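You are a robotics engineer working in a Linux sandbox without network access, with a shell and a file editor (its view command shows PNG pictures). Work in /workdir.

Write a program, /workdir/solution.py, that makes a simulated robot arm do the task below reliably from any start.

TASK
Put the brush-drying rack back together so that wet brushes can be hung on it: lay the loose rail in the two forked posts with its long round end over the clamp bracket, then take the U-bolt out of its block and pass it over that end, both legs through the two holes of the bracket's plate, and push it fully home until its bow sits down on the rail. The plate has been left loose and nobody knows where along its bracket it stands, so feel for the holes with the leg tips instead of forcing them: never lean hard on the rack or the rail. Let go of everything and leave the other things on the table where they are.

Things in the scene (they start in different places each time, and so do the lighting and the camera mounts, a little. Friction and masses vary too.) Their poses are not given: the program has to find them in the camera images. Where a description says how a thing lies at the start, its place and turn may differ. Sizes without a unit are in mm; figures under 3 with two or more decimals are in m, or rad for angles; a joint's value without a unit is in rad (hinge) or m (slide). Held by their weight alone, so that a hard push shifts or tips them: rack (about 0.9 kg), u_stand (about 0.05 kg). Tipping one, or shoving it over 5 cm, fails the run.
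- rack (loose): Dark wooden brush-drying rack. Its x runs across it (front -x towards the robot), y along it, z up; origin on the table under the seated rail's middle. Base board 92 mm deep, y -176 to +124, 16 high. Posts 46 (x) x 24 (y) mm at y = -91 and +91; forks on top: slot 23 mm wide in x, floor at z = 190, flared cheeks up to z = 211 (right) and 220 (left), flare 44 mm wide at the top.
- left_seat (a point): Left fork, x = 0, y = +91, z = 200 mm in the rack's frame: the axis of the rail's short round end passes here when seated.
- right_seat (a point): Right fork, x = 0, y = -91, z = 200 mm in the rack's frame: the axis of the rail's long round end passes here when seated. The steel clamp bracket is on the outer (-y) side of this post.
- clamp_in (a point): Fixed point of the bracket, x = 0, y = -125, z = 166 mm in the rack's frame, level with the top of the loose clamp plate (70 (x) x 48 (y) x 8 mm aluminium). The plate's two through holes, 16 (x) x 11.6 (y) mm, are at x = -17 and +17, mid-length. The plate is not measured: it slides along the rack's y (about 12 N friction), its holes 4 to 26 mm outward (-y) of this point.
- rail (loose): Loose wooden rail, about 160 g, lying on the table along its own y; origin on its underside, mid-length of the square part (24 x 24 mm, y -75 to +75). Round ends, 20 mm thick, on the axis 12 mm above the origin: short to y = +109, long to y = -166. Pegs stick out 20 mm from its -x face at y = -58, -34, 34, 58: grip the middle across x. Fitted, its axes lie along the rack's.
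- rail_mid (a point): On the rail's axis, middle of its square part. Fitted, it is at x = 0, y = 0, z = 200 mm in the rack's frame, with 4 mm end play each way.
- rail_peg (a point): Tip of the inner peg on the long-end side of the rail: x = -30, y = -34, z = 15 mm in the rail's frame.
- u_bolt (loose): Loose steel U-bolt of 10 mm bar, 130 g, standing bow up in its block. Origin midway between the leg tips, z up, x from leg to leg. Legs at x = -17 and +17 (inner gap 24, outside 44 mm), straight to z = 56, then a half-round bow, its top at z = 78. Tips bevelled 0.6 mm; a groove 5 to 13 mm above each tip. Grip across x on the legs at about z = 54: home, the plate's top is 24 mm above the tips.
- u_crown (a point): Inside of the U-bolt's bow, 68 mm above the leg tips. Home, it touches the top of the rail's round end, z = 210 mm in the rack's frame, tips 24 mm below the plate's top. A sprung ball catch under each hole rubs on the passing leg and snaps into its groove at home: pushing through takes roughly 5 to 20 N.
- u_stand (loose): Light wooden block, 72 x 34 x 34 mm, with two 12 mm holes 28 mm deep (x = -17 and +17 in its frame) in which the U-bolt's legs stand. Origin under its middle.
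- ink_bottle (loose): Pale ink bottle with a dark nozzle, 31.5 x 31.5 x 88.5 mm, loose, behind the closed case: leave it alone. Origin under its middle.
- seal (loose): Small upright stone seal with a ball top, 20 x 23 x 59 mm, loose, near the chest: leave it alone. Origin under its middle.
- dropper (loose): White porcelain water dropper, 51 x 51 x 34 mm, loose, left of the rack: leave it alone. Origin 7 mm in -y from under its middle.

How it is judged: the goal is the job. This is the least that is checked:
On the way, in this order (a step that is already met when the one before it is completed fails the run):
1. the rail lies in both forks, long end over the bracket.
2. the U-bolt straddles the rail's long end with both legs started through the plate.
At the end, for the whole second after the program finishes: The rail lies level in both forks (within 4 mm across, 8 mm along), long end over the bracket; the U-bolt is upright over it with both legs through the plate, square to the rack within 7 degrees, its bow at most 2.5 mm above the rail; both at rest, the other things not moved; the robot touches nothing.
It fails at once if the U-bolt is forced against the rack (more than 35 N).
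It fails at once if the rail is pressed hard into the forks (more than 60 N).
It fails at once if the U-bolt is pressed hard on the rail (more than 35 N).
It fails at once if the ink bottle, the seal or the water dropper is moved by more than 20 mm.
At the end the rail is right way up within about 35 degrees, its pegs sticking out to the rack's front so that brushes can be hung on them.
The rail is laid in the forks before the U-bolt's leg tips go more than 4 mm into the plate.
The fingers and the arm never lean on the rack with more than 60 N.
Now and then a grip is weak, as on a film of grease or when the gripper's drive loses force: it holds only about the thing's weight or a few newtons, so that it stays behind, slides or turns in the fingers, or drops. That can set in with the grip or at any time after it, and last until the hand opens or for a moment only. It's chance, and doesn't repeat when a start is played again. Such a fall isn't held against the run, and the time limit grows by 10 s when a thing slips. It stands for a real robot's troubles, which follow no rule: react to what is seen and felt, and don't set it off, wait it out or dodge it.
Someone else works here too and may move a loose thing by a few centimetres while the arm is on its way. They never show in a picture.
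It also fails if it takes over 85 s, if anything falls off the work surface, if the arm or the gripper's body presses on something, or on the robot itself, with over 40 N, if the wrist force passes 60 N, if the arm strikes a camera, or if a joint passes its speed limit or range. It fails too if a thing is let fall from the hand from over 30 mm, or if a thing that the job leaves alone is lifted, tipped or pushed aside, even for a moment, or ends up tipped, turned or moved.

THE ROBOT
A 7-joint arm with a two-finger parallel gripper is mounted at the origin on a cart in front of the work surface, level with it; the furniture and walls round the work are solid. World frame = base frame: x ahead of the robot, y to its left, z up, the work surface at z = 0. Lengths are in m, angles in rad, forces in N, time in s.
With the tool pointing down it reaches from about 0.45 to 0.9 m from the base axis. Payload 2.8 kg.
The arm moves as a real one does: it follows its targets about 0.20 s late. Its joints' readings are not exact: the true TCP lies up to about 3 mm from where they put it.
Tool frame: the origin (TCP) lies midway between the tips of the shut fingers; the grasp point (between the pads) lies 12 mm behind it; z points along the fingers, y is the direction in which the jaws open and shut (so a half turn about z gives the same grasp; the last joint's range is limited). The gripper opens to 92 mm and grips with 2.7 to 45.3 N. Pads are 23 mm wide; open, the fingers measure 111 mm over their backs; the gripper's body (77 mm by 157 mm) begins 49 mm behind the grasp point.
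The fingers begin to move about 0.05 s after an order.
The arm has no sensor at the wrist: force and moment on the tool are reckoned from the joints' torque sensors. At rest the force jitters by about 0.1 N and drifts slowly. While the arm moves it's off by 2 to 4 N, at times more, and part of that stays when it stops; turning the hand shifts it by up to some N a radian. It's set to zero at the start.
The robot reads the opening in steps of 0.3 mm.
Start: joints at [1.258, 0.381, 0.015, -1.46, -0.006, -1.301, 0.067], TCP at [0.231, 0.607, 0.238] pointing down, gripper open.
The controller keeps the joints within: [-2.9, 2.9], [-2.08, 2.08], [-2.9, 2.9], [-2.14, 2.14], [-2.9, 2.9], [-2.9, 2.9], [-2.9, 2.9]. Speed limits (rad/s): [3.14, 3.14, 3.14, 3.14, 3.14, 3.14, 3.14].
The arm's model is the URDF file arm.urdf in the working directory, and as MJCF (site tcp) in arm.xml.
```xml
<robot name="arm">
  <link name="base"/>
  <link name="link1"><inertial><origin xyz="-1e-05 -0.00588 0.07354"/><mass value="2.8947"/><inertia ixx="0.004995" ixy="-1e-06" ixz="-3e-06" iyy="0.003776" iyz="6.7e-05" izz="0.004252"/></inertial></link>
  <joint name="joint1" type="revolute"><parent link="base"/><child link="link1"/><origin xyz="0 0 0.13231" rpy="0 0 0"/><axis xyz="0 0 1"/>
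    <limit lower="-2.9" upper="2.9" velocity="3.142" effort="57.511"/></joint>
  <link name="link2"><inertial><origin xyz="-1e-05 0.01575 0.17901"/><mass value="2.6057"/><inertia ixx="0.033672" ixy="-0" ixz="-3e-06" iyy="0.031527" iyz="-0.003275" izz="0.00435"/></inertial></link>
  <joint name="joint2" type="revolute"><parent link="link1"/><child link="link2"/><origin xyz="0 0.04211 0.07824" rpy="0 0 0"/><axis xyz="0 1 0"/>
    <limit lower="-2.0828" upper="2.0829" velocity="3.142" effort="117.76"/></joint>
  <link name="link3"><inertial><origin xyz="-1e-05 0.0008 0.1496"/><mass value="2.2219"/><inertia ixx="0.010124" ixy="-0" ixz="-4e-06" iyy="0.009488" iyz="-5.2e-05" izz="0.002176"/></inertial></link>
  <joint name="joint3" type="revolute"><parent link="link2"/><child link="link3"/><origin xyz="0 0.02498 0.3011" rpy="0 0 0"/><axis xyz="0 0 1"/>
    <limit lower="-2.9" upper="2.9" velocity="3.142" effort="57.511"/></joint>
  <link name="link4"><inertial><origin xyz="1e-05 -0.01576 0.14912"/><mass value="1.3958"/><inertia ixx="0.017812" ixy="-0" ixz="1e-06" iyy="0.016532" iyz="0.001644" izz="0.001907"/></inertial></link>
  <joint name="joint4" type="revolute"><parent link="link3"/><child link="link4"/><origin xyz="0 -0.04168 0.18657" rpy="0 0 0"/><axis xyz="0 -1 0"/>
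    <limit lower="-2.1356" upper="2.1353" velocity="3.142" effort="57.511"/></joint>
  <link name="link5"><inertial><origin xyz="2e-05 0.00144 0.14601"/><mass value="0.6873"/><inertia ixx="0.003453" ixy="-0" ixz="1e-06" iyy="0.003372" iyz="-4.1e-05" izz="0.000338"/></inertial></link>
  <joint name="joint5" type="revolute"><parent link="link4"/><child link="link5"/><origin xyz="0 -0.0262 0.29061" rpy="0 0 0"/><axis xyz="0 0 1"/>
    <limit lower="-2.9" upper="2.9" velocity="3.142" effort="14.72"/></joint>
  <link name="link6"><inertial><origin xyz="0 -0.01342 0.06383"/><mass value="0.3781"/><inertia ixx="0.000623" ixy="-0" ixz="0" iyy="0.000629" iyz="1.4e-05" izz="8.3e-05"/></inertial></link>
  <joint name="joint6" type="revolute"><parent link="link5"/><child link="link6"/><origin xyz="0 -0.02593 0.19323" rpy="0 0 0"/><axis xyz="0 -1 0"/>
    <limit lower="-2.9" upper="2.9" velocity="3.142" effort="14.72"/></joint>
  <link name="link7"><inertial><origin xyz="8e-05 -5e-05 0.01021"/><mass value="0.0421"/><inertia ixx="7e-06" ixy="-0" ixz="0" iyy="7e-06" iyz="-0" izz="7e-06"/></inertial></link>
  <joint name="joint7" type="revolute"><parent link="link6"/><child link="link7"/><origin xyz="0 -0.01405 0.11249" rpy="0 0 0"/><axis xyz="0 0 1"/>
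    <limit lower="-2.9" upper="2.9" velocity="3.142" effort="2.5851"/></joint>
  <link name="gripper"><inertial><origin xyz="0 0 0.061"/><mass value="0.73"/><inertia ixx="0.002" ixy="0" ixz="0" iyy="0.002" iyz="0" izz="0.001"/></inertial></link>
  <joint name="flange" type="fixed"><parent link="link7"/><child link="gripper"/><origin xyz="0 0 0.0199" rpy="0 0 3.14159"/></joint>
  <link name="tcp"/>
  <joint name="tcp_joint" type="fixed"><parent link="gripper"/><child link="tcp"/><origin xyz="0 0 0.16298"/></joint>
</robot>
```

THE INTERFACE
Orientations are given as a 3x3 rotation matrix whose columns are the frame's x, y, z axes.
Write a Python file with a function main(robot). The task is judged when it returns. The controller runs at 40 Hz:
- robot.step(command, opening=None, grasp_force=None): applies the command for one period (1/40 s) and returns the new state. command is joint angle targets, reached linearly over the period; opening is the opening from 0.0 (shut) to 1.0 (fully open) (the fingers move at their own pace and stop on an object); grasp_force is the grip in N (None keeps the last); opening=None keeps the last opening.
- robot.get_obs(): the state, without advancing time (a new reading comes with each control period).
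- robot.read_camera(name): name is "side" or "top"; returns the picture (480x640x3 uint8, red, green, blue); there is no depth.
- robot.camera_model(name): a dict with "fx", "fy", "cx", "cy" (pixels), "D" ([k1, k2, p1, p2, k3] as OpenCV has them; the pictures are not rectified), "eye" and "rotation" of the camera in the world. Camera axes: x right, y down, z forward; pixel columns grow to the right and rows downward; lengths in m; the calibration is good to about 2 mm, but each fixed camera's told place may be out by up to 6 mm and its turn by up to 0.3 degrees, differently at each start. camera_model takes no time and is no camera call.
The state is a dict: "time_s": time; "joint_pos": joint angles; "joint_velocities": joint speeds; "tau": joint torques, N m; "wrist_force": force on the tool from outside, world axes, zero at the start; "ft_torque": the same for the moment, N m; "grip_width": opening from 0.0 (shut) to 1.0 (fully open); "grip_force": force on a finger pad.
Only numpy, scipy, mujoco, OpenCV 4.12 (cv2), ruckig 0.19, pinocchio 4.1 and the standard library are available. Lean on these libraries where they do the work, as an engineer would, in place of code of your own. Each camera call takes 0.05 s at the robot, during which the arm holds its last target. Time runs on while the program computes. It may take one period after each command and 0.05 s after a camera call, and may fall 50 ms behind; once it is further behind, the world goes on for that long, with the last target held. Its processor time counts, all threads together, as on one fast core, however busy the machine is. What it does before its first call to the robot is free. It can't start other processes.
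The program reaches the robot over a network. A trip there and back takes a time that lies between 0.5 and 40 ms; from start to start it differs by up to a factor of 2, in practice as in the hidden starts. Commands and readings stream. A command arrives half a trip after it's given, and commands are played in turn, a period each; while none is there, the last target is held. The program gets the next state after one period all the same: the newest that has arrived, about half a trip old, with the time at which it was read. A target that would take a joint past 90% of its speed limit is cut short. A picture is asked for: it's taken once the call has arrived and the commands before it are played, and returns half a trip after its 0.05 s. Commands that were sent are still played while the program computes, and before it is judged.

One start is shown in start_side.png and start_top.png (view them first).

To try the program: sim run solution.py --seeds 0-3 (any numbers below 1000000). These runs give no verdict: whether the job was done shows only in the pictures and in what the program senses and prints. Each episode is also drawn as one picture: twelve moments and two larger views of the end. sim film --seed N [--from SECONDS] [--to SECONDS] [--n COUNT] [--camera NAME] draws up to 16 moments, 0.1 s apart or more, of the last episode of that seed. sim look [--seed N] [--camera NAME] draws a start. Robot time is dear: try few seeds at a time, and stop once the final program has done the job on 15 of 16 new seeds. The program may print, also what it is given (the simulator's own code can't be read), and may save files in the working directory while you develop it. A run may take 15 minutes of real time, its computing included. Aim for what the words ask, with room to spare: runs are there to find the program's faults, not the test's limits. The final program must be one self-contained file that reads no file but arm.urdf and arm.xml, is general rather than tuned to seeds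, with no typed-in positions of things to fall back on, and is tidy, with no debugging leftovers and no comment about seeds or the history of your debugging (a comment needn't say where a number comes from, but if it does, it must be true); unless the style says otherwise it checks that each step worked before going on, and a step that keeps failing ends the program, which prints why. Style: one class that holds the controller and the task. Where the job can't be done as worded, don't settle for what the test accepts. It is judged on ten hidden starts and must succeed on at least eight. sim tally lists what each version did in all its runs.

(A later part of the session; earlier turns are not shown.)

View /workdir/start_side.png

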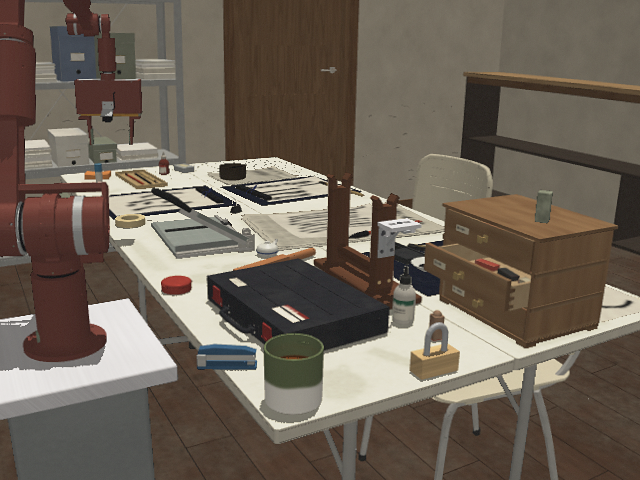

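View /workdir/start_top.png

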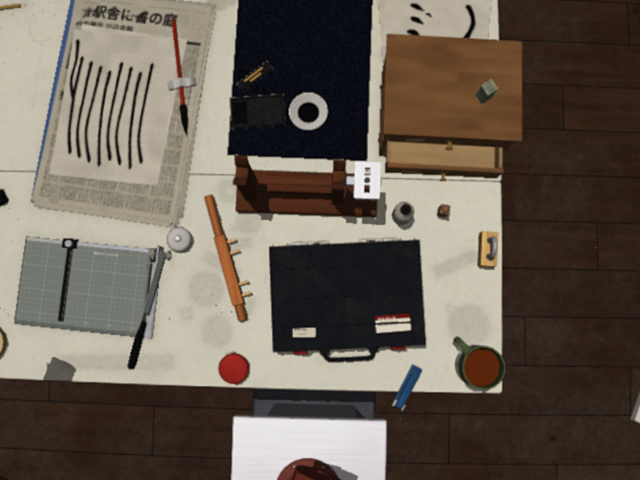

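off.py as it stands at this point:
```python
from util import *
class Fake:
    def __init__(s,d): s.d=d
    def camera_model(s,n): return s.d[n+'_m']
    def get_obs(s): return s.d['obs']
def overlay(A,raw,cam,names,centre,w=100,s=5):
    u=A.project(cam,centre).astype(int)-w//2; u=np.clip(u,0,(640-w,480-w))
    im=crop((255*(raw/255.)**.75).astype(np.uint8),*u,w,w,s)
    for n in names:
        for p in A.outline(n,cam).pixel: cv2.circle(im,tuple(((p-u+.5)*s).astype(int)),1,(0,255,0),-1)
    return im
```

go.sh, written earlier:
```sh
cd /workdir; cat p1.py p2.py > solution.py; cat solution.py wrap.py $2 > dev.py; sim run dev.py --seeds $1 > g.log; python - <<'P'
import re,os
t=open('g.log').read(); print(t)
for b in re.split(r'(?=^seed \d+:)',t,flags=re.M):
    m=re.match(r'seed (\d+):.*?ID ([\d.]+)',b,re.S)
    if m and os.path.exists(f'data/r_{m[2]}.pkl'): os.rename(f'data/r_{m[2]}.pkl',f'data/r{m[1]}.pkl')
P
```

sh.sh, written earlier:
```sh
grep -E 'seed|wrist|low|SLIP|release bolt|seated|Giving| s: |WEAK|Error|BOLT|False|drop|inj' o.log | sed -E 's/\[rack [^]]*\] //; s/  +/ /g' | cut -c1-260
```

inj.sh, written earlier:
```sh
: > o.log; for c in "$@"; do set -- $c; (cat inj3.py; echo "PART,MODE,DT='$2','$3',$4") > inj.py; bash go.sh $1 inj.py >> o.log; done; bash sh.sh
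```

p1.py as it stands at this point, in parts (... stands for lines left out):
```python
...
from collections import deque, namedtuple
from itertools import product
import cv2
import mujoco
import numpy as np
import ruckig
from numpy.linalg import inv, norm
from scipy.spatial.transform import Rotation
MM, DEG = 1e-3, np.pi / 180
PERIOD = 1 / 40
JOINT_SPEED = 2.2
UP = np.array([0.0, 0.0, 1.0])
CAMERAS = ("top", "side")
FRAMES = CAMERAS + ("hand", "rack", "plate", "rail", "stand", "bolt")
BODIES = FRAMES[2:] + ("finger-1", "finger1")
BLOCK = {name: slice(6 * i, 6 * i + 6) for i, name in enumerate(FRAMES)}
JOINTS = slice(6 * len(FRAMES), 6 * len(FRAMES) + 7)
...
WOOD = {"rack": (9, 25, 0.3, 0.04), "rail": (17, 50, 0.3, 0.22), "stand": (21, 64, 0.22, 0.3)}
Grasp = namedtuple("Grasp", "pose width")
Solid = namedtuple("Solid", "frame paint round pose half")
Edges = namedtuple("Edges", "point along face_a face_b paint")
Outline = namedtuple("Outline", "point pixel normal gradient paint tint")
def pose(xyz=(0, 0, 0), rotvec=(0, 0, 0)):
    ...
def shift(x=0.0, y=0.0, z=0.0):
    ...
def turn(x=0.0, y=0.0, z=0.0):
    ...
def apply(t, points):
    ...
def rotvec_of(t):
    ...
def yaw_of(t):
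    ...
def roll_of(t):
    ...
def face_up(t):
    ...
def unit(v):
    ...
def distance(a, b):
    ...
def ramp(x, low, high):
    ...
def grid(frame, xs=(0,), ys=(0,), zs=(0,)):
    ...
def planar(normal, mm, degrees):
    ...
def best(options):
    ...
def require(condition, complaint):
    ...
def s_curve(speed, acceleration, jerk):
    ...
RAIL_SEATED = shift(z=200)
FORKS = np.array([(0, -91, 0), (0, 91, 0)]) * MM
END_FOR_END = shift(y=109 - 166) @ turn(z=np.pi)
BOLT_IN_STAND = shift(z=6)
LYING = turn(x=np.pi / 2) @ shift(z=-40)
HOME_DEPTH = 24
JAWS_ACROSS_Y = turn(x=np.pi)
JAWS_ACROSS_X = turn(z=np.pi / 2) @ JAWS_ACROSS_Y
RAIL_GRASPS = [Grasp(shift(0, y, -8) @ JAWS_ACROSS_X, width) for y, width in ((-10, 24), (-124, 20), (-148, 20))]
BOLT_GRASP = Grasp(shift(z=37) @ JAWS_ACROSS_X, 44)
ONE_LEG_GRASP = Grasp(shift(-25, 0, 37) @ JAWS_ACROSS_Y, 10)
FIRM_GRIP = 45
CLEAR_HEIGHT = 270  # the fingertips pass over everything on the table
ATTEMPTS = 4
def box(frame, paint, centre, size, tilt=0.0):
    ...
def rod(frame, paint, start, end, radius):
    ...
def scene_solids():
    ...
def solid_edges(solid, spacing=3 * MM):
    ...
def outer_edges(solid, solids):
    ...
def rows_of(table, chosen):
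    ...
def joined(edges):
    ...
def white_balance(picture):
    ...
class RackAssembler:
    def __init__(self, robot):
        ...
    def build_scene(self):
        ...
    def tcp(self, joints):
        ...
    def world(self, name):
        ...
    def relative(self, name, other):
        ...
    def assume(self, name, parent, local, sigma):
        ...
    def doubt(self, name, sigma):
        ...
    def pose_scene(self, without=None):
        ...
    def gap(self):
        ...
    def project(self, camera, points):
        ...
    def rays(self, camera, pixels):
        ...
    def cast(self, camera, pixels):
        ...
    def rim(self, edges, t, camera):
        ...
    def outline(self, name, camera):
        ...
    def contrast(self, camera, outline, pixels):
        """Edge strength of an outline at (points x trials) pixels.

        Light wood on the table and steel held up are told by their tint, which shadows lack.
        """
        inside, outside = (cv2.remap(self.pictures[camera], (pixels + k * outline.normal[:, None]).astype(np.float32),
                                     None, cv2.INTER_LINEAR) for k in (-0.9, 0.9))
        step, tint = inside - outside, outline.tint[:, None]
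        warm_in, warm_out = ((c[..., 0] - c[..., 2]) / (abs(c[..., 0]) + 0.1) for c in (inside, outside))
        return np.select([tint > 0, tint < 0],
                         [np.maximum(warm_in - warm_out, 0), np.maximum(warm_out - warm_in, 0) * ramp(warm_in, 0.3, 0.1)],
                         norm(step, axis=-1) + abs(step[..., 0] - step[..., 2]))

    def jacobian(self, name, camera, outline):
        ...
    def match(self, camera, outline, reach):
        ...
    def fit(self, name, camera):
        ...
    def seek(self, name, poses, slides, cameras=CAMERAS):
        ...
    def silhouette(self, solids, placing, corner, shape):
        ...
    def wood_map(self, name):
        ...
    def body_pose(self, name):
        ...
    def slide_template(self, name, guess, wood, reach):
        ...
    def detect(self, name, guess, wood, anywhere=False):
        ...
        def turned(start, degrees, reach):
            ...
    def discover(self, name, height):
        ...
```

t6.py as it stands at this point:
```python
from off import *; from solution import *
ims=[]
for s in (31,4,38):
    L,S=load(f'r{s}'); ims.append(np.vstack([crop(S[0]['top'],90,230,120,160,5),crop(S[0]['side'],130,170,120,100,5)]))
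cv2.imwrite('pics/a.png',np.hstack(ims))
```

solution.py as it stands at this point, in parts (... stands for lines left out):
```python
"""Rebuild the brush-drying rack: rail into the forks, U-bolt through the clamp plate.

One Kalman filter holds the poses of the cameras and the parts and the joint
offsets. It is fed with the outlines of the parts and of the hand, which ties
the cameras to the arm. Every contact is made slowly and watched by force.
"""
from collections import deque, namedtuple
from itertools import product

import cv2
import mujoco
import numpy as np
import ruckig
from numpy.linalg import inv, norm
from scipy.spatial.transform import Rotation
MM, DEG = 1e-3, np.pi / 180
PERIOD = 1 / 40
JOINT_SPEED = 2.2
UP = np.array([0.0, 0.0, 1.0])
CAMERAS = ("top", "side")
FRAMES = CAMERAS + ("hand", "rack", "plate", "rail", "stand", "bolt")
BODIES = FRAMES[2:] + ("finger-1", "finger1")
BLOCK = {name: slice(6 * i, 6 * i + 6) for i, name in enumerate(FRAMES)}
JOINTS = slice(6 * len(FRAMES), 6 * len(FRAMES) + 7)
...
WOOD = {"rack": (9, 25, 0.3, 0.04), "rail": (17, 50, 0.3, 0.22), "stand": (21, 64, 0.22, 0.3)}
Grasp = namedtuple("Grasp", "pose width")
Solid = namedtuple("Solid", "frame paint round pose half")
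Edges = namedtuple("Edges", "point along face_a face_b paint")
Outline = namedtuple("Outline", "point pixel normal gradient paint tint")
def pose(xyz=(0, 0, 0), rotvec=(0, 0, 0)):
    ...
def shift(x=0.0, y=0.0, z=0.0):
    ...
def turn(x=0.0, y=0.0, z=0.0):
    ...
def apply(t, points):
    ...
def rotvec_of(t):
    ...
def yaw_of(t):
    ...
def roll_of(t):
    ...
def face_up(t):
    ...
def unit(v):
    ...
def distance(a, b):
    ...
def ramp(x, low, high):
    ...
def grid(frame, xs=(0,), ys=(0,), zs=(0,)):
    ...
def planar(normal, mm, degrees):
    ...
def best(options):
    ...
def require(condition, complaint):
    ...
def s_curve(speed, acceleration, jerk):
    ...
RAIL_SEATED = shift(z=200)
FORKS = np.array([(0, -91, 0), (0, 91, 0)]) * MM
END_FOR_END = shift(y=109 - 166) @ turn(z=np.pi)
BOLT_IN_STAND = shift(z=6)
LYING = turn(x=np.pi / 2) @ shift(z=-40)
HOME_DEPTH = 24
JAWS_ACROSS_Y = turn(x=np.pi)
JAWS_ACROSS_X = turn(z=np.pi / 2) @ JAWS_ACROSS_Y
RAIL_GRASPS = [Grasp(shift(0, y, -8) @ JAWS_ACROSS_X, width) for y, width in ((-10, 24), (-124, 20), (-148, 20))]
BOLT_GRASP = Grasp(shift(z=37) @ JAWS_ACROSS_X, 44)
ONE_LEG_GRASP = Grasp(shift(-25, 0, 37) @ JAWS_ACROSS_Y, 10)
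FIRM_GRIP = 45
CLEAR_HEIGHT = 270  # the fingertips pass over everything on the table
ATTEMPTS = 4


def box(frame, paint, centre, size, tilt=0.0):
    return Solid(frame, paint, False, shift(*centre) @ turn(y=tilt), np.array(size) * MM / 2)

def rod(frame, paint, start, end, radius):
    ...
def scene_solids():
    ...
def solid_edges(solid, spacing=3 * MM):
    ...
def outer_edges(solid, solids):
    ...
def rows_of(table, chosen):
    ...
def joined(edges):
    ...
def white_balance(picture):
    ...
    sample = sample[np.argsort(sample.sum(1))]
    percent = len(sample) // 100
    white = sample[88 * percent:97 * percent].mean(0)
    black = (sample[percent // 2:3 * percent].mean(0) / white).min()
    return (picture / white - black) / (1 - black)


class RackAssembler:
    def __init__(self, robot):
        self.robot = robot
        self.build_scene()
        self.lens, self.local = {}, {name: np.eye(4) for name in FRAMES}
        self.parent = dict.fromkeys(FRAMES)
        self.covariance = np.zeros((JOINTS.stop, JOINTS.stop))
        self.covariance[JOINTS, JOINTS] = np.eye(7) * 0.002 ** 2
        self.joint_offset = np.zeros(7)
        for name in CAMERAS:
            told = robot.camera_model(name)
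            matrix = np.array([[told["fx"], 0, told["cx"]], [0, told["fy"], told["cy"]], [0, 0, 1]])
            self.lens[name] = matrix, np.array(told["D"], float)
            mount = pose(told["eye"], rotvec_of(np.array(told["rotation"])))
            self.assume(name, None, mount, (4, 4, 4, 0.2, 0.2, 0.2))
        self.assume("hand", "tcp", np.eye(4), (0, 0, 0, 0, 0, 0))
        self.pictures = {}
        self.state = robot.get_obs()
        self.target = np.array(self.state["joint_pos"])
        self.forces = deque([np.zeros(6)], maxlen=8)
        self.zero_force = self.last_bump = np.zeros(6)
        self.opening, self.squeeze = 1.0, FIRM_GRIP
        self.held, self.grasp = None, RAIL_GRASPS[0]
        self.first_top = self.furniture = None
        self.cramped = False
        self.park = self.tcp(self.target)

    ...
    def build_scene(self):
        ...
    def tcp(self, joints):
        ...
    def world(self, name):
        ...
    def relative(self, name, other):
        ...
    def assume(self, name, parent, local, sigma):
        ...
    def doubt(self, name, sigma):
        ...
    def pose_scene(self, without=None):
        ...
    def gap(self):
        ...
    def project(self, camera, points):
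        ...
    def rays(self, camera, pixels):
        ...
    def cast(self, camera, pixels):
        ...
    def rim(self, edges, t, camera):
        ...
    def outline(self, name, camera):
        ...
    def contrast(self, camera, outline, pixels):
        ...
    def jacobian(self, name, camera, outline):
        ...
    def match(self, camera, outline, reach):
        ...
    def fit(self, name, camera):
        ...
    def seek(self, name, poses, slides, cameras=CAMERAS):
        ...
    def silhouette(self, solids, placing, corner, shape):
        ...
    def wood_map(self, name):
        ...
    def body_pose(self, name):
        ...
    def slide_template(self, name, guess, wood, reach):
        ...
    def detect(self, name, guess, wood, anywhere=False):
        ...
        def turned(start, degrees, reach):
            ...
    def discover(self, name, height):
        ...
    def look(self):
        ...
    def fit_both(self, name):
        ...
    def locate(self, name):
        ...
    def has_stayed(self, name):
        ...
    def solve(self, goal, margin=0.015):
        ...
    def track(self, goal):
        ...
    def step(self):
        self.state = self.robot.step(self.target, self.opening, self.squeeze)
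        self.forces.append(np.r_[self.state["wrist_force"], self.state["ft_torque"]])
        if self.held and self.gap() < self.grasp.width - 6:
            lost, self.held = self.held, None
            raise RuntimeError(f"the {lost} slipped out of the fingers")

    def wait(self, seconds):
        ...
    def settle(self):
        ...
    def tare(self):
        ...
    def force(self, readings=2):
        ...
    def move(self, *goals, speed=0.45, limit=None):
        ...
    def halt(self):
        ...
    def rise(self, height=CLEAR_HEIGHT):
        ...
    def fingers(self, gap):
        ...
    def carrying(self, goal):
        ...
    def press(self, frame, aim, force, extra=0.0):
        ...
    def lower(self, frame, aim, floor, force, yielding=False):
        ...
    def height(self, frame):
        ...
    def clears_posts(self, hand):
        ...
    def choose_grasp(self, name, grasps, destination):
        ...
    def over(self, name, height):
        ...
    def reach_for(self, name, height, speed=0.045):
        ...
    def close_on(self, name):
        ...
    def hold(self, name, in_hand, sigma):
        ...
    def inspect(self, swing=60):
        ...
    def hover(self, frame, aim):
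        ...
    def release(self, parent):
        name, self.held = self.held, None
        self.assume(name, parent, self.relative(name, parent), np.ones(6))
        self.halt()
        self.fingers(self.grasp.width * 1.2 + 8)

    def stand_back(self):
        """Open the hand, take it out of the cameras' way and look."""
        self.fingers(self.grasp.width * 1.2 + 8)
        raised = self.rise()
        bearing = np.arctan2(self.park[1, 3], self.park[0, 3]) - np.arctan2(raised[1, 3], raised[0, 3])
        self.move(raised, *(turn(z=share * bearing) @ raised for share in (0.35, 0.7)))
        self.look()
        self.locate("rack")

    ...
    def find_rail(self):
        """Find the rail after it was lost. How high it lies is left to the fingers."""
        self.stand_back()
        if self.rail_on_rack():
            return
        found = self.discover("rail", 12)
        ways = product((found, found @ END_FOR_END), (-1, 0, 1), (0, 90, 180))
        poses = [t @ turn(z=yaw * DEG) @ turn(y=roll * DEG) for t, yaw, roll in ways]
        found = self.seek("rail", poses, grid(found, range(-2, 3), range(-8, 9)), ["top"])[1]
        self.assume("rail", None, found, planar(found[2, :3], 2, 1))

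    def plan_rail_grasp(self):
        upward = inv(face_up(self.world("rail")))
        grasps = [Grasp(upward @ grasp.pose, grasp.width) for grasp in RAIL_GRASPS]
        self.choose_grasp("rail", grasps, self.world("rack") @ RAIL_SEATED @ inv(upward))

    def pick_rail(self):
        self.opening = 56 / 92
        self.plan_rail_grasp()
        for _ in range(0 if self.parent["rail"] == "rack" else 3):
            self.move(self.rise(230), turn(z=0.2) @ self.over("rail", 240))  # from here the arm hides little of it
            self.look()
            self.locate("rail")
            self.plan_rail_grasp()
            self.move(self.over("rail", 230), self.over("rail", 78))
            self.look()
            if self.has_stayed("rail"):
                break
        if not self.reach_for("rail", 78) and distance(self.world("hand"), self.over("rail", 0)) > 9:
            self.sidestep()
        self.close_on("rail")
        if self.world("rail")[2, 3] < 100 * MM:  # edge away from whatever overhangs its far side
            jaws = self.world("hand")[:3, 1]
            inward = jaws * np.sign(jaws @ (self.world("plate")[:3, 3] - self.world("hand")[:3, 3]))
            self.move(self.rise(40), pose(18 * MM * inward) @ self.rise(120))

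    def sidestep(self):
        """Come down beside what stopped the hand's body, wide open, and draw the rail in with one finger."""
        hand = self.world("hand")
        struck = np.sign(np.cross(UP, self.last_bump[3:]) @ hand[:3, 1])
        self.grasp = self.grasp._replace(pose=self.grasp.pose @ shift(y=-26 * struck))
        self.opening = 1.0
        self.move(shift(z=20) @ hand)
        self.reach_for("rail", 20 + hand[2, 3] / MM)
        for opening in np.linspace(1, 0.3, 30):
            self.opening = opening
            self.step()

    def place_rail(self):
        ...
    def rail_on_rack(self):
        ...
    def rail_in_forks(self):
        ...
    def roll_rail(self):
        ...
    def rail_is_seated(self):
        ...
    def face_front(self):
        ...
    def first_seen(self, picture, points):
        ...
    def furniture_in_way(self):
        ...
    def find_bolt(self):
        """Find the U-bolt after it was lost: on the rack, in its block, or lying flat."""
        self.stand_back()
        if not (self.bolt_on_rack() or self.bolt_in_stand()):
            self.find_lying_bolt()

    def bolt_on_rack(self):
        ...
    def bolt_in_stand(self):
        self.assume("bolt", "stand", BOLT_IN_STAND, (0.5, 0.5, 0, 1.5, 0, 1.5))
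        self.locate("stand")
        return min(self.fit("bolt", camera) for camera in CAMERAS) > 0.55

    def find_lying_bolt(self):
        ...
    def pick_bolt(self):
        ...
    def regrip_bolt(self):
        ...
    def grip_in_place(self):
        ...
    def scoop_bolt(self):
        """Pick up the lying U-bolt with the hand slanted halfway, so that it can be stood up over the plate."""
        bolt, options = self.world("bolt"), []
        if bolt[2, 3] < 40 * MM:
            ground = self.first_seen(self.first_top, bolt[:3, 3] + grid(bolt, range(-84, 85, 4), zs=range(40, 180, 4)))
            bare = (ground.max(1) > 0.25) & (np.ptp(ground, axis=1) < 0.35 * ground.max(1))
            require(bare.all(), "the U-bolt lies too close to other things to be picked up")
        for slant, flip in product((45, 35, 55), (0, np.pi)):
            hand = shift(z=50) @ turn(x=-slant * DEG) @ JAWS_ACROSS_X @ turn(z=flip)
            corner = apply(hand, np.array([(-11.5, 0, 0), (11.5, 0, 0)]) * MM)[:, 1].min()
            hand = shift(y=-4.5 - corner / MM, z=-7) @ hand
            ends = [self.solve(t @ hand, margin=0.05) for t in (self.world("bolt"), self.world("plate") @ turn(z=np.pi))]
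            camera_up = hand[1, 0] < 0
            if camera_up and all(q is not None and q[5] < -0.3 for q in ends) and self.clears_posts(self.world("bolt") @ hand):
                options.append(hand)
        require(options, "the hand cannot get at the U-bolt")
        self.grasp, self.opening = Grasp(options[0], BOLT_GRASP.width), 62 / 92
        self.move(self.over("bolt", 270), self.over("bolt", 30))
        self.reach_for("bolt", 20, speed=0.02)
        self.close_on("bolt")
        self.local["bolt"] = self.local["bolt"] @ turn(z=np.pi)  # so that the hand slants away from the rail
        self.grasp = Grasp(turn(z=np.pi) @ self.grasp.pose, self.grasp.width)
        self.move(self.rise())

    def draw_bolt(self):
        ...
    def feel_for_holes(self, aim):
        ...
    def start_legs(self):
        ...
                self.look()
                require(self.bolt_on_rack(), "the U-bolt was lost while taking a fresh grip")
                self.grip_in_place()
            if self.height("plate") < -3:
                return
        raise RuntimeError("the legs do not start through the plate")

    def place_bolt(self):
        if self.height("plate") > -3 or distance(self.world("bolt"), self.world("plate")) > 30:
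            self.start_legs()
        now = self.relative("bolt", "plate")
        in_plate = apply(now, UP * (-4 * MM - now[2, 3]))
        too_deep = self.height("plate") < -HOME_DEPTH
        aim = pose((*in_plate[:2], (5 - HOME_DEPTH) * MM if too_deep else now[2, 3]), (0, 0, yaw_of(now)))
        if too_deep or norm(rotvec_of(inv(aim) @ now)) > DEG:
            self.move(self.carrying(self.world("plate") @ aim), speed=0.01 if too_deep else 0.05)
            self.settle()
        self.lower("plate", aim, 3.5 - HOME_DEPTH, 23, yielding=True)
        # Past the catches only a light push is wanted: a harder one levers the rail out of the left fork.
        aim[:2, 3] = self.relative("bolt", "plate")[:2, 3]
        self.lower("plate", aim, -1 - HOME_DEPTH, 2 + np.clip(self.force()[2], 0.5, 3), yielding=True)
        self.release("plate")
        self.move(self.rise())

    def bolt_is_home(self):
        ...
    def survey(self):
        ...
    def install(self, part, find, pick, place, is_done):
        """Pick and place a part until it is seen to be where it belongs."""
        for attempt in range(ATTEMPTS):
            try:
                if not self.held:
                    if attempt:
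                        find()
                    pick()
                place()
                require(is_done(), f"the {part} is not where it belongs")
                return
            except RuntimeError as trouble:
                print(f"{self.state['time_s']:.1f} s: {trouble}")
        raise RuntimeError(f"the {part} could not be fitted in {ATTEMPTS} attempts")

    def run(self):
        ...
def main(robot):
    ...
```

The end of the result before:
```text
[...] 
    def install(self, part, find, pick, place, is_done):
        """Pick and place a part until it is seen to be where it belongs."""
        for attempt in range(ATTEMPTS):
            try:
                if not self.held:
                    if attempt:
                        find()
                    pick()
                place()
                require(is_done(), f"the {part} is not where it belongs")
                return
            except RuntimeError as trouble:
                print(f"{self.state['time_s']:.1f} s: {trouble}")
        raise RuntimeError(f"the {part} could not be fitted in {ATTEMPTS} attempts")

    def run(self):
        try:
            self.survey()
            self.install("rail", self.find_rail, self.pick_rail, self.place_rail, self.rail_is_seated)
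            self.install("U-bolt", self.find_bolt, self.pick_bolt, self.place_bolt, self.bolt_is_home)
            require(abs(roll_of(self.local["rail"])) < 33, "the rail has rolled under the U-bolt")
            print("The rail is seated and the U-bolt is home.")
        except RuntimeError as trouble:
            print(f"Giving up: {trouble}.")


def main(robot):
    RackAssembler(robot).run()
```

```bash
cd /workdir; python - <<'E'
s=open('p2.py').read()
s=s.replace('''to the fingers."""
        self.stand_back()
''','''to the fingers."""
''').replace('''lying flat."""
        self.stand_back()
''','''lying flat."""
''')
s=s.replace('''                if not self.held:
                    if attempt:
                        find()
                    pick()''','''                if attempt and not self.held:
                    self.stand_back()
                    if is_done():
                        return
                    find()
                if not self.held:
                    pick()''')
s=s.replace('''"""Open the hand, take it out of the cameras' way and look."""
        self.fingers(self.grasp.width * 1.2 + 8)''','''"""Open the hand and swing it towards where it started, out of the cameras' way."""
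        self.let_go()''').replace('''(0.35, 0.7)))
        self.look()
        self.locate("rack")
''','''(0.35, 0.7)))
''').replace('''        self.fingers(self.grasp.width * 1.2 + 8)
''','''        self.let_go()

    def let_go(self):
        self.fingers(self.grasp.width * 1.2 + 8)
''')
s=s.replace('min(self.fit("bolt", camera) for camera in CAMERAS) > 0.55','np.nanmean([self.fit("bolt", camera) for camera in CAMERAS]) > 0.55')
s=s.replace("self.opening, self.squeeze)","self.opening, FIRM_GRIP)")
s=s.replace('''            ends = [self.solve(t @ hand, margin=0.05) for t in (self.world("bolt"), self.world("plate") @ turn(z=np.pi))]
            camera_up = hand[1, 0] < 0
            if camera_up and all(q is not None and q[5] < -0.3 for q in ends) and self.clears_posts(self.world("bolt") @ hand):''','''            ends = [self.solve(t @ hand, margin=0.05) for t in (bolt, self.world("plate") @ turn(z=np.pi))]
            camera_up = hand[1, 0] < 0
            wrist_bent = all(joints is not None and joints[5] < -0.3 for joints in ends)
            if camera_up and wrist_bent and self.clears_posts(bolt @ hand):''')
s=s.replace('self.over("bolt", 270)','self.over("bolt", CLEAR_HEIGHT)')
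s=s.replace('''    def place_bolt(self):
''','''    def place_bolt(self):
        """Start the legs unless they are in already, set the U-bolt straight and push it home."""
''').replace('''    def pick_rail(self):
''','''    def pick_rail(self):
        """Grip the rail, after making sure from close above that nobody has moved it."""
''')
s=s.replace("/ 92","/ STROKE")
open('p2.py','w').write(s)
s=open('p1.py').read()
s=s.replace("self.opening, self.squeeze = 1.0, FIRM_GRIP","self.opening = 1.0").replace('"] * 92','"] * STROKE')
s=s.replace("FIRM_GRIP = 45","STROKE = 92\nFIRM_GRIP = 45").replace("# the fingertips pass over everything on the table","# the fingertips pass over the rack and the paper cutter's lever")
s=s.replace('''watched by force.
''','''watched by force.

Poses are 4x4 transforms in m; plain figures are in mm, N or s unless said otherwise.
''').replace('''class RackAssembler:
''','''class RackAssembler:
    """The estimate of the scene, the arm's controller and the task."""

''')
open('p1.py','w').write(s)
E
cat p1.py p2.py > solution.py; awk 'length>120' solution.py; cat > t9.py <<'E'
from off import *; from solution import *; import os
for s in range(40):
    d=load(s) if s<16 else load(f'r{s}')[1][0]
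    A=RackAssembler(Fake(d)); A.pictures={c:white_balance(d[c]) for c in CAMERAS}; A.look=lambda:A.fit_both('hand'); A.survey(); A.face_front()
    print(s,(A.world('stand')[:2,3]*1e3).round(),'leg' if A.furniture_in_way() else '',end='; ')
E
OMP_NUM_THREADS=1 python t9.py; echo; bash inj.sh "22 rail drop 3.9"
```

```text
                         [np.maximum(warm_in - warm_out, 0), np.maximum(warm_out - warm_in, 0) * ramp(warm_in, 0.3, 0.1)],
0 [ 436. -310.] ; 1 [ 428. -351.] ; 2 [ 473. -270.] ; 3 [ 579. -341.] leg; 4 [ 514. -356.] ; 5 [ 551. -312.] leg; 6 [ 488. -288.] ; 7 [ 487. -329.] ; 8 [ 418. -350.] ; 9 [ 496. -296.] ; 10 [ 457. -319.] ; 11 [ 432. -375.] ; 12 [ 518. -282.] ; 13 [ 489. -362.] ; 14 [ 504. -335.] ; 15 [ 608. -314.] leg; 16 [ 538. -326.] ; 17 [ 499. -332.] ; 18 [ 504. -331.] ; 19 [ 417. -305.] ; 20 [ 492. -285.] ; 21 [ 524. -283.] ; 22 [ 491. -345.] ; 23 [ 395. -348.] ; 24 [ 470. -349.] ; 25 [ 459. -308.] ; 26 [ 513. -326.] ; 27 [ 452. -272.] ; 28 [ 471. -315.] ; 29 [ 409. -314.] ; 30 [ 527. -299.] ; 31 [ 508. -298.] ; 32 [ 563. -272.] leg; 33 [ 412. -322.] ; 34 [ 518. -288.] ; 35 [ 512. -323.] ; 36 [ 378. -358.] ; 37 [ 553. -313.] leg; 38 [ 441. -347.] ; 39 [ 543. -267.] leg; 
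seed 22: ran (41.37 s, 3.31 s of it while the program computed)
 {'wrist_N': 2.89, 'joint_speed': 0.65}
 inj rail drop 3.9 12.9
 8 t32.9 <bolt 0.44> <bolt 0.45> low-5:1@[ 0. -5.1]
 9 t35.0 <bolt 0.47> <bolt 0.46> low-20:1@[ 0.1 -20.6] low-25:0@[ 0.1 -23.5]
 release bolt [ -0.4 0.1 -23.5 -0. -0. -0. ] [-0. 1.1 2.75]
 The rail is seated and the U-bolt is home.
 10 t39.5 pla/s55 <bolt 0.46> BOLT True [ -1.9 -0.1 -23.4 0.1 -0.2 -0.3] <rail 0.72> <rail 0.72> RAIL True [ -2. 0.7 200.6 -0. -6.5 -0.1]
```

```bash
cd /workdir; python - <<'E'
s=open('p1.py').read()
s=s.replace('''        return np.select([tint > 0, tint < 0],
                         [np.maximum(warm_in - warm_out, 0), np.maximum(warm_out - warm_in, 0) * ramp(warm_in, 0.3, 0.1)],
                         norm(step, axis=-1) + abs(step[..., 0] - step[..., 2]))''','''        wood = np.maximum(warm_in - warm_out, 0)
        steel = np.maximum(warm_out - warm_in, 0) * ramp(warm_in, 0.3, 0.1)
        return np.select([tint > 0, tint < 0], [wood, steel], norm(step, axis=-1) + abs(step[..., 0] - step[..., 2]))''')
open('p1.py','w').write(s)
E
cat > inj8.py <<'E'

class Dev(Dev):
    a=False
    def hover(s,f,aim):
        super().hover(f,aim)
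        if not s.a: s.a=True; s.move(s.carrying(s.world('rack')@shift(0,11,240))); s.settle(); s.fingers(35); s.fingers(0)
E
bash go.sh 22 inj8.py > o.log; bash sh.sh
```

```text
seed 22: ran (58.84 s, 7.13 s of it while the program computed)
 {'wrist_N': 3.29, 'joint_speed': 0.65}
 15.5 s: the rail slipped out of the fingers
 5 t26.8 <rail 0.61> <rail 0.68> rai/t59 SLIP [-0.1 0.2 -2.2 1.4 0.1 -0.3]
 11 t49.9 <bolt 0.44> <bolt 0.45> low-5:1@[-0. -5.]
 12 t52.0 <bolt 0.46> <bolt 0.46> low-20:1@[ 0.4 -20.6] low-25:0@[ 0.2 -23.8]
 release bolt [ -0.2 0.2 -23.8 -0. -0. 0. ] [-0.08 -0.5 2.64]
 The rail is seated and the U-bolt is home.
 13 t56.7 pla/s56 <bolt 0.46> BOLT True [ -2. -0. -22.7 1.7 -0.3 -0.1] <rail 0.72> <rail 0.72> RAIL True [ -2.1 0.1 201. -0.1 1.5 -0.2]
 ID 0.38359 ('WEAK', (15.0, 1.0), (16.9, 0.0), (26.4, 17.4))
```

```bash
cd /workdir; sim run solution.py --seeds 100-107 | tee f1.log | sed -E 's/peaks \(.*\): //' | grep -v printed:
```

```text
seed 100: ran (42.55 s, 3.79 s of it while the program computed)
  {'wrist_N': 2.53, 'joint_speed': 0.53}
    The rail is seated and the U-bolt is home.
seed 101: ran (45.68 s, 5.04 s of it while the program computed)
  {'wrist_N': 4.61, 'joint_speed': 0.59}
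    The rail is seated and the U-bolt is home.
seed 102: ran (46.17 s, 4.37 s of it while the program computed)
  {'wrist_N': 3.0, 'joint_speed': 0.57}; upsets: ['rail was moved 26 mm at 4.2 s']
    The rail is seated and the U-bolt is home.
seed 103: ran (47.42 s, 5.09 s of it while the program computed)
  {'wrist_N': 3.43, 'joint_speed': 0.56}; upsets: ['rail was moved 18 mm at 4.1 s']
    The rail is seated and the U-bolt is home.
seed 104: ran (41.76 s, 3.98 s of it while the program computed)
  {'wrist_N': 3.95, 'joint_speed': 0.54}
    The rail is seated and the U-bolt is home.
seed 105: ran (45.37 s, 4.84 s of it while the program computed)
  {'wrist_N': 3.65, 'joint_speed': 0.65}; upsets: ['rail was moved 29 mm at 4.9 s']
    The rail is seated and the U-bolt is home.
seed 106: ran (42.52 s, 3.51 s of it while the program computed)
  {'wrist_N': 3.08, 'joint_speed': 0.54}
    The rail is seated and the U-bolt is home.
seed 107: ran (43.03 s, 4.01 s of it while the program computed)
  {'wrist_N': 3.25, 'joint_speed': 0.55}
    The rail is seated and the U-bolt is home.
seed 100 drawn, picture: /workdir/pics/film_92_100.png
seed 101 drawn, picture: /workdir/pics/film_92_101.png
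seed 102 drawn, picture: /workdir/pics/film_92_102.png
seed 103 drawn, picture: /workdir/pics/film_92_103.png
seed 104 drawn, picture: /workdir/pics/film_92_104.png
seed 105 drawn, picture: /workdir/pics/film_92_105.png
seed 106 drawn, picture: /workdir/pics/film_92_106.png
seed 107 drawn, picture: /workdir/pics/film_92_107.png
8 run
```

```bash
cd /workdir; sim run solution.py --seeds 108-115 | tee f2.log | sed -E 's/peaks \(.*\): //' | grep -v -e printed: -e drawn; sim tally | tail -32 | cut -c1-260; python - <<'E'
import cv2,re,numpy as np
P=re.findall(r'picture: (\S+)',open('f1.log').read()+open('f2.log').read()); I=[cv2.imread(p) for p in P]
def m(f,n):
    T=[f(i) for i in I]
    for t,p in zip(T,P): cv2.putText(t,p[-7:-4],(5,22),0,.7,(255,255,0),2)
    cv2.imwrite(n,np.vstack([np.hstack(T[i:i+4]) for i in range(0,16,4)]))
m(lambda i:cv2.resize((255*(i[815:935,865:1005]/255)**.7).astype(np.uint8),None,fx=3.4,fy=3.4,interpolation=cv2.INTER_CUBIC),'pics/a.png')
m(lambda i:i[775:1075,90:510].copy(),'pics/b.png')
E
```

View /workdir/pics/a.png

View /workdir/pics/b.png

```text
seed 108: ran (46.01 s, 4.12 s of it while the program computed)
  {'wrist_N': 2.68, 'joint_speed': 0.58}; upsets: ['rail was moved 27 mm at 3.6 s']
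    The rail is seated and the U-bolt is home.
seed 109: ran (41.66 s, 3.56 s of it while the program computed)
  {'wrist_N': 3.09, 'joint_speed': 0.56}
    The rail is seated and the U-bolt is home.
seed 110: ran (41.74 s, 3.95 s of it while the program computed)
  {'wrist_N': 3.04, 'joint_speed': 0.55}
    The rail is seated and the U-bolt is home.
seed 111: ran (41.22 s, 3.4 s of it while the program computed)
  {'wrist_N': 5.22, 'joint_speed': 0.38}
    The rail is seated and the U-bolt is home.
seed 112: ran (41.73 s, 3.45 s of it while the program computed)
  {'wrist_N': 2.47, 'joint_speed': 0.57}
    The rail is seated and the U-bolt is home.
seed 113: ran (41.18 s, 3.82 s of it while the program computed)
  {'wrist_N': 2.7, 'joint_speed': 0.62}
    The rail is seated and the U-bolt is home.
seed 114: ran (42.85 s, 4.02 s of it while the program computed)
  {'wrist_N': 3.83, 'joint_speed': 0.38}
    The rail is seated and the U-bolt is home.
seed 115: ran (41.99 s, 3.99 s of it while the program computed)
  {'wrist_N': 3.82, 'joint_speed': 0.62}
    The rail is seated and the U-bolt is home.
8 run
versions 1-22: 73 runs
version 23, dev.py: 1 runs, on seeds 36; peak wrist force 23 N, highest fall 0 mm, largest shift of a thing to be left alone 1 mm
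version 24, dev.py: 1 runs, on seeds 37; peak wrist force 4 N, highest fall 0 mm, largest shift of a thing to be left alone 1 mm
version 25, dev.py: 1 runs, on seeds 35; peak wrist force 13 N, highest fall 2 mm, largest shift of a thing to be left alone 2 mm
version 26, dev.py: 1 runs, on seeds 33; peak wrist force 4 N, highest fall 0 mm, largest shift of a thing to be left alone 1 mm
version 27, dev.py: 1 runs, on seeds 37; peak wrist force 4 N, highest fall 5 mm, largest shift of a thing to be left alone 1 mm
version 28, dev.py: 1 runs, on seeds 39; peak wrist force 4 N, highest fall 0 mm, largest shift of a thing to be left alone 5 mm
version 29, dev.py: 1 runs, on seeds 35; peak wrist force 4 N, highest fall 3 mm, largest shift of a thing to be left alone 2 mm
version 30, dev.py: 1 runs, on seeds 34; peak wrist force 6 N, highest fall 0 mm, largest shift of a thing to be left alone 1 mm
version 31, dev.py: 1 runs, on seeds 34; peak wrist force 9 N, highest fall 0 mm, largest shift of a thing to be left alone 1 mm
version 32, dev.py: 1 runs, on seeds 22; peak wrist force 3 N, highest fall 0 mm, largest shift of a thing to be left alone 1 mm
version 33, dev.py: 1 runs, on seeds 22; peak wrist force 3 N, highest fall 13 mm, largest shift of a thing to be left alone 2 mm
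version 34, solution.py as it stands: 16 runs, on seeds 100-115; peak wrist force 5 N, highest fall 0 mm, largest shift of a thing to be left alone 2 mm
```

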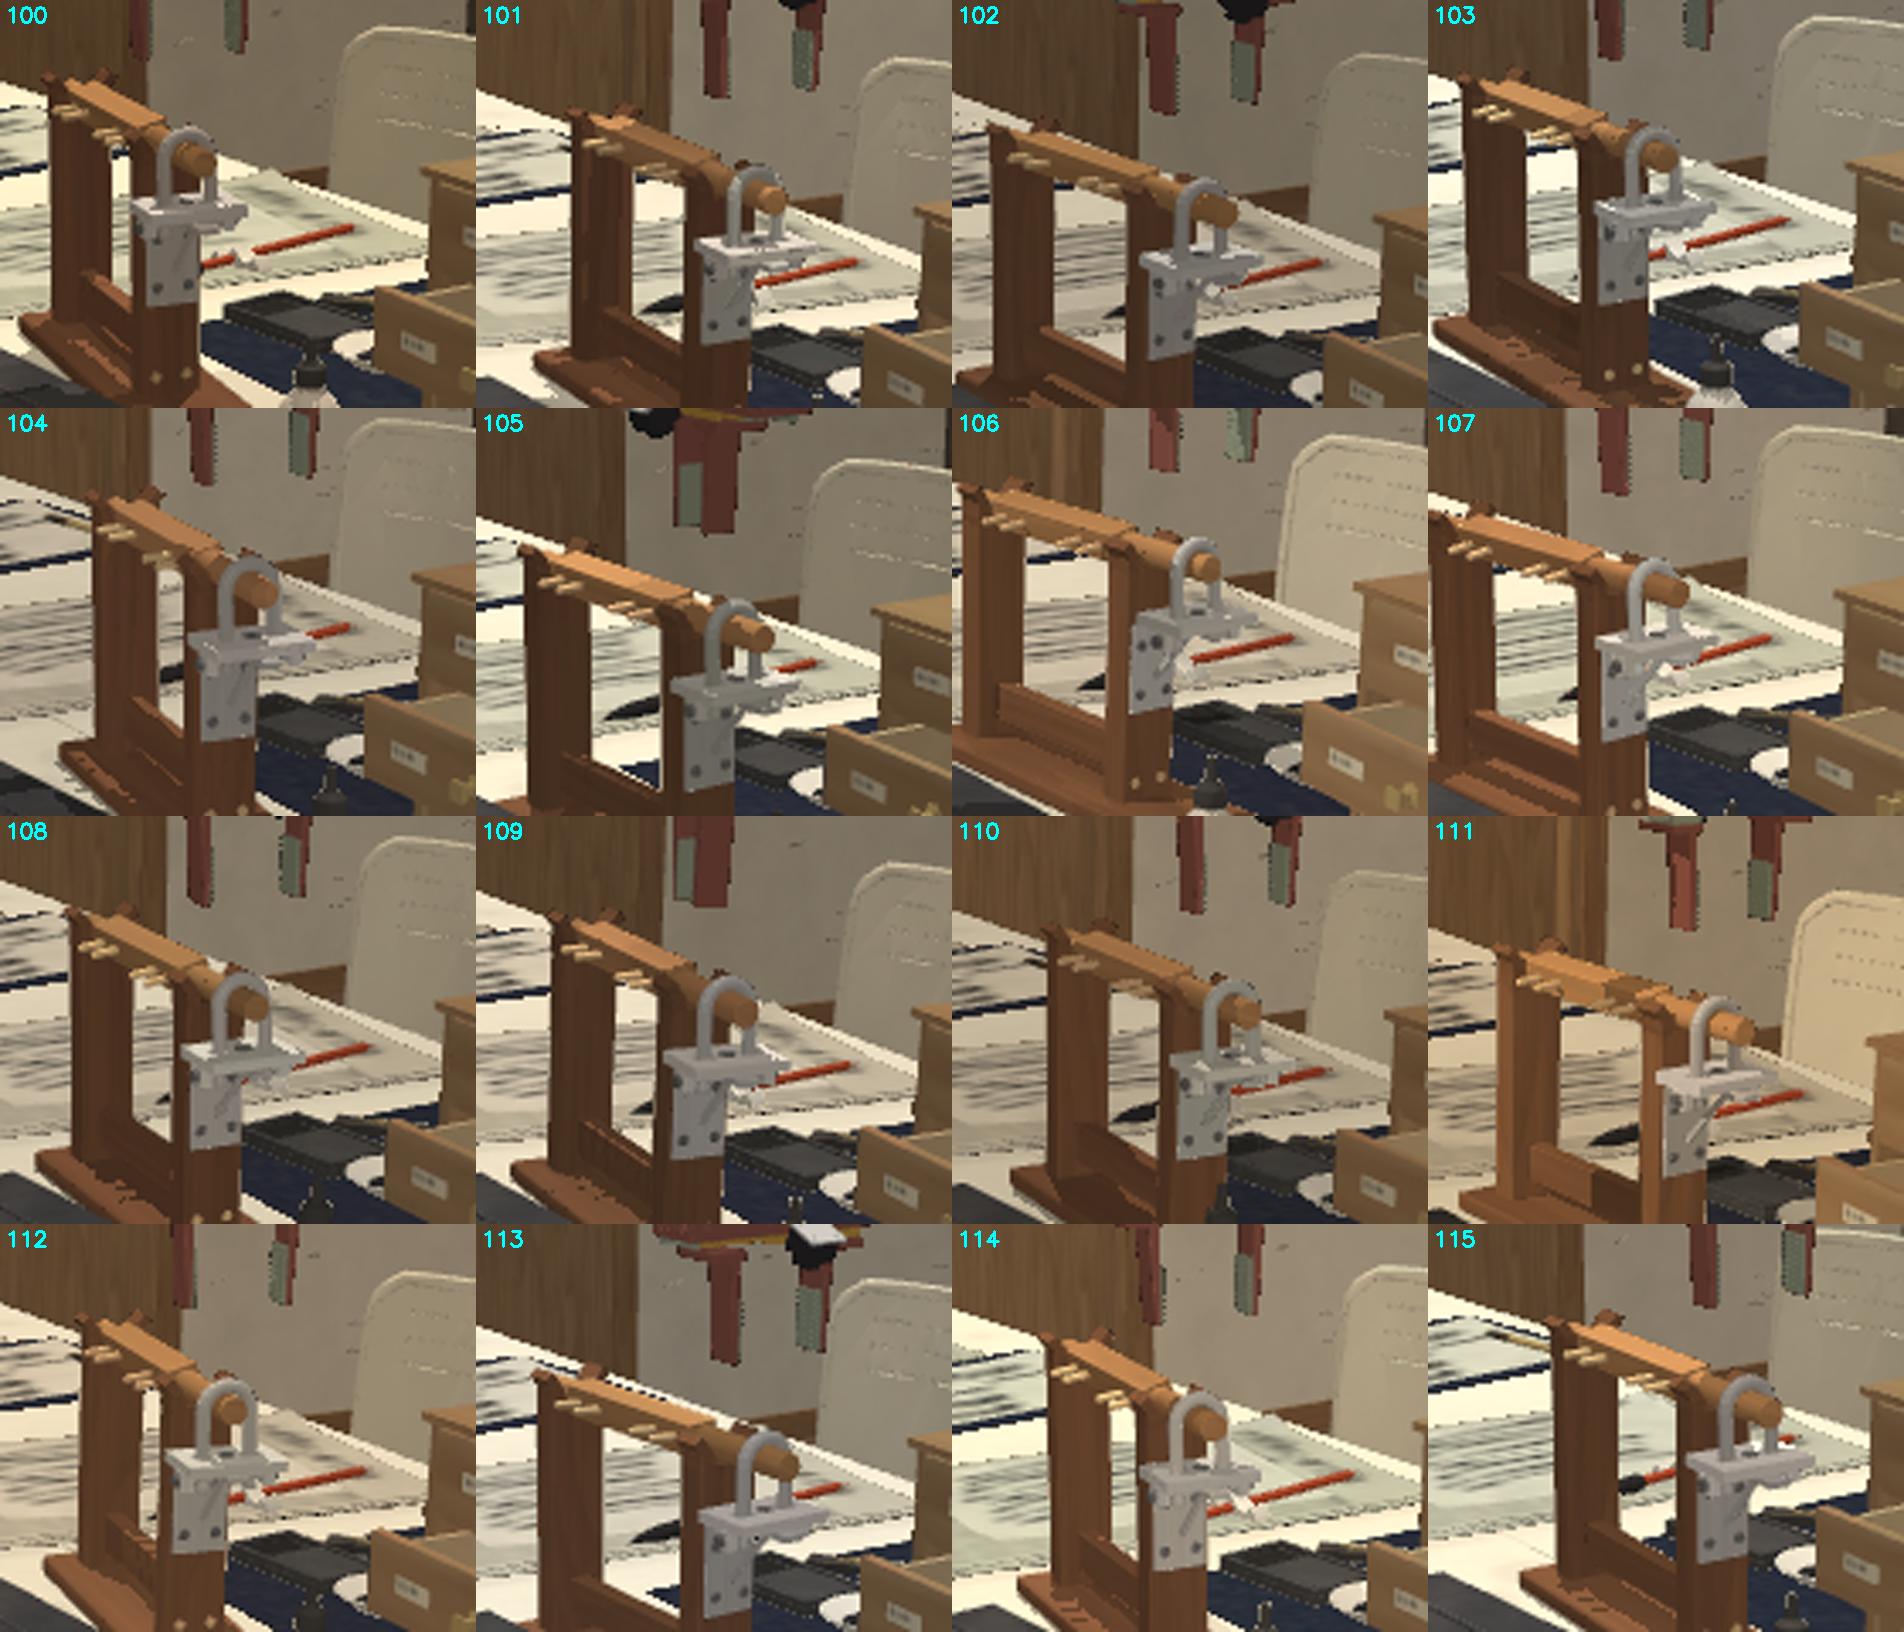

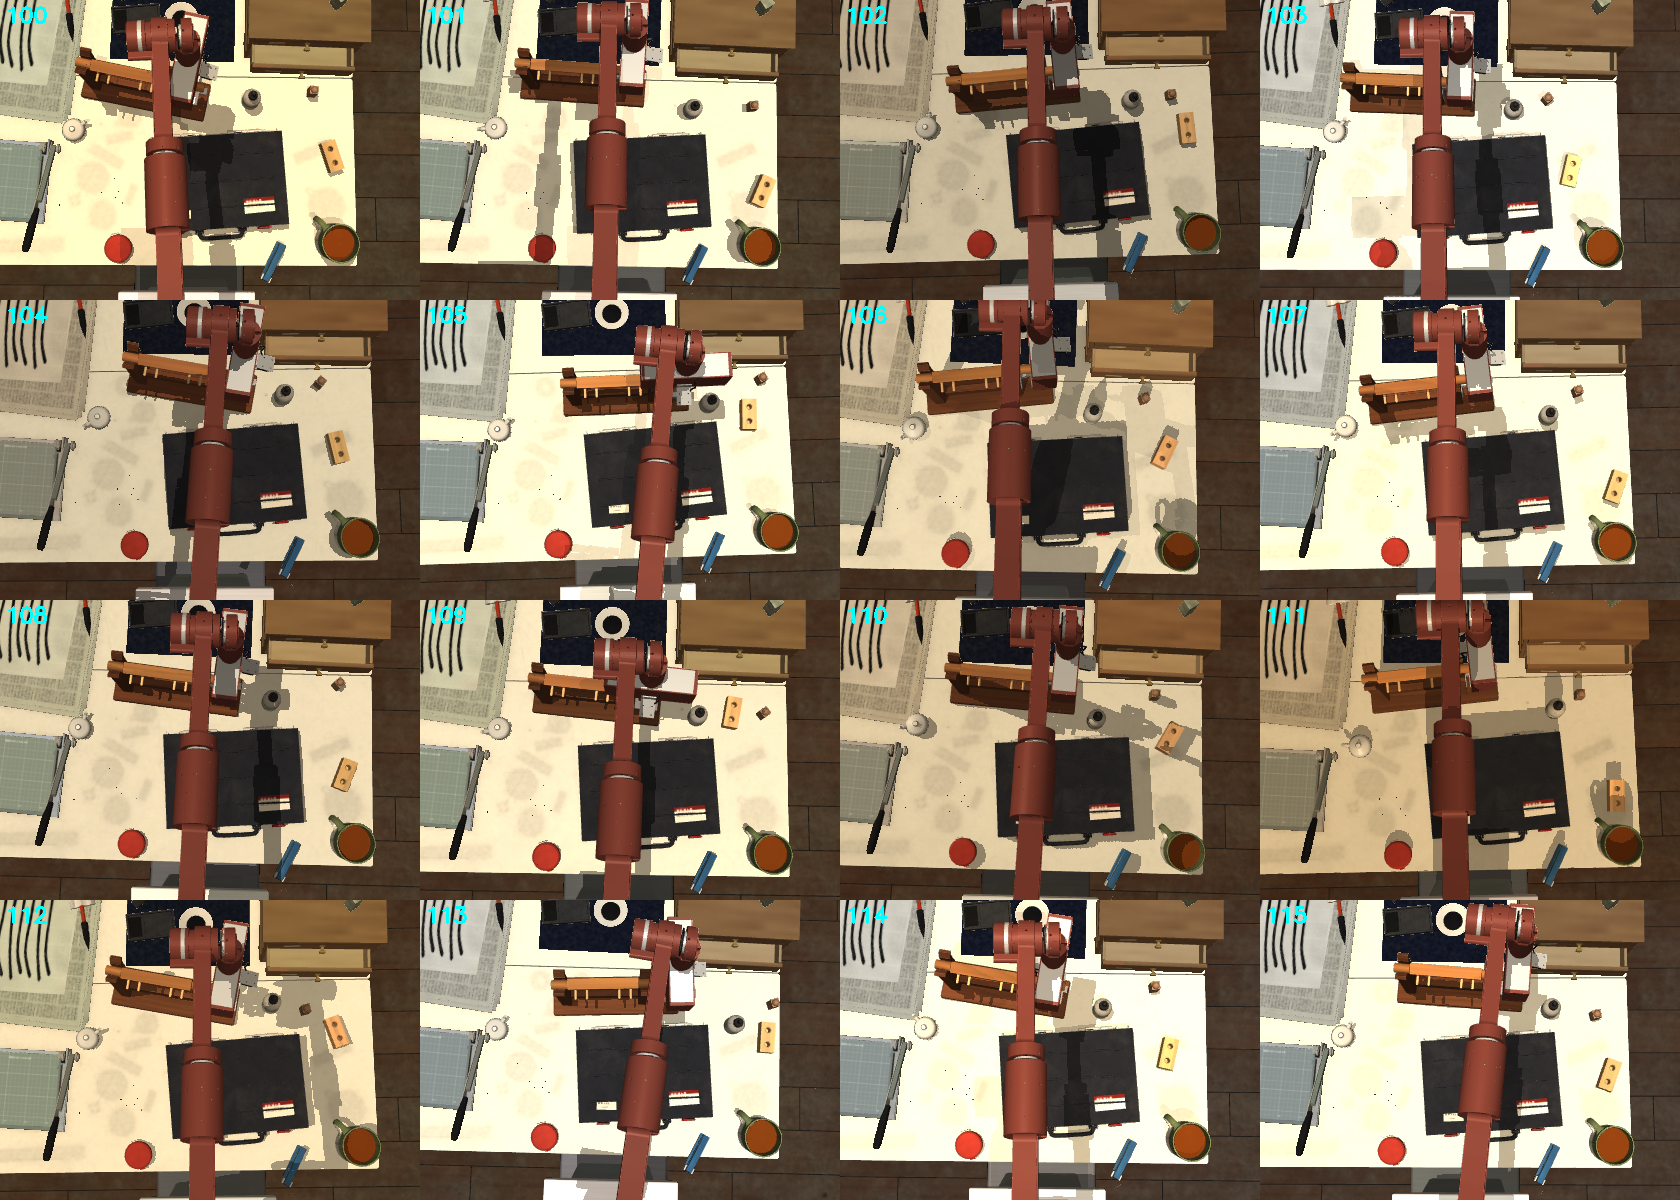

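```bash
cd /workdir; grep -n -E 'print|seed|open\(|from_file|^class ' solution.py; wc -l solution.py; mkdir -p scratch; mv p1.py p2.py t?.py inj*.py *.sh *.log dev.py wrap.py cal.py off.py ov.py tr.py util.py probe.py grab.py dips.py data scratch/; ls; sim tally | tail -1
```

```text
244:class RackAssembler:
278:        spec = mujoco.MjSpec.from_file("arm.xml")
1148:                print(f"{self.state['time_s']:.1f} s: {trouble}")
1157:            print("The rail is seated and the U-bolt is home.")
1159:            print(f"Giving up: {trouble}.")
1163 solution.py
arm.urdf
arm.xml
pics
scratch
solution.py
start_side.png
start_top.png
version 34, solution.py as it stands: 16 runs, on seeds 100-115; peak wrist force 5 N, highest fall 0 mm, largest shift of a thing to be left alone 2 mm
mv: cannot stat 'tr.py': No such file or directory
```

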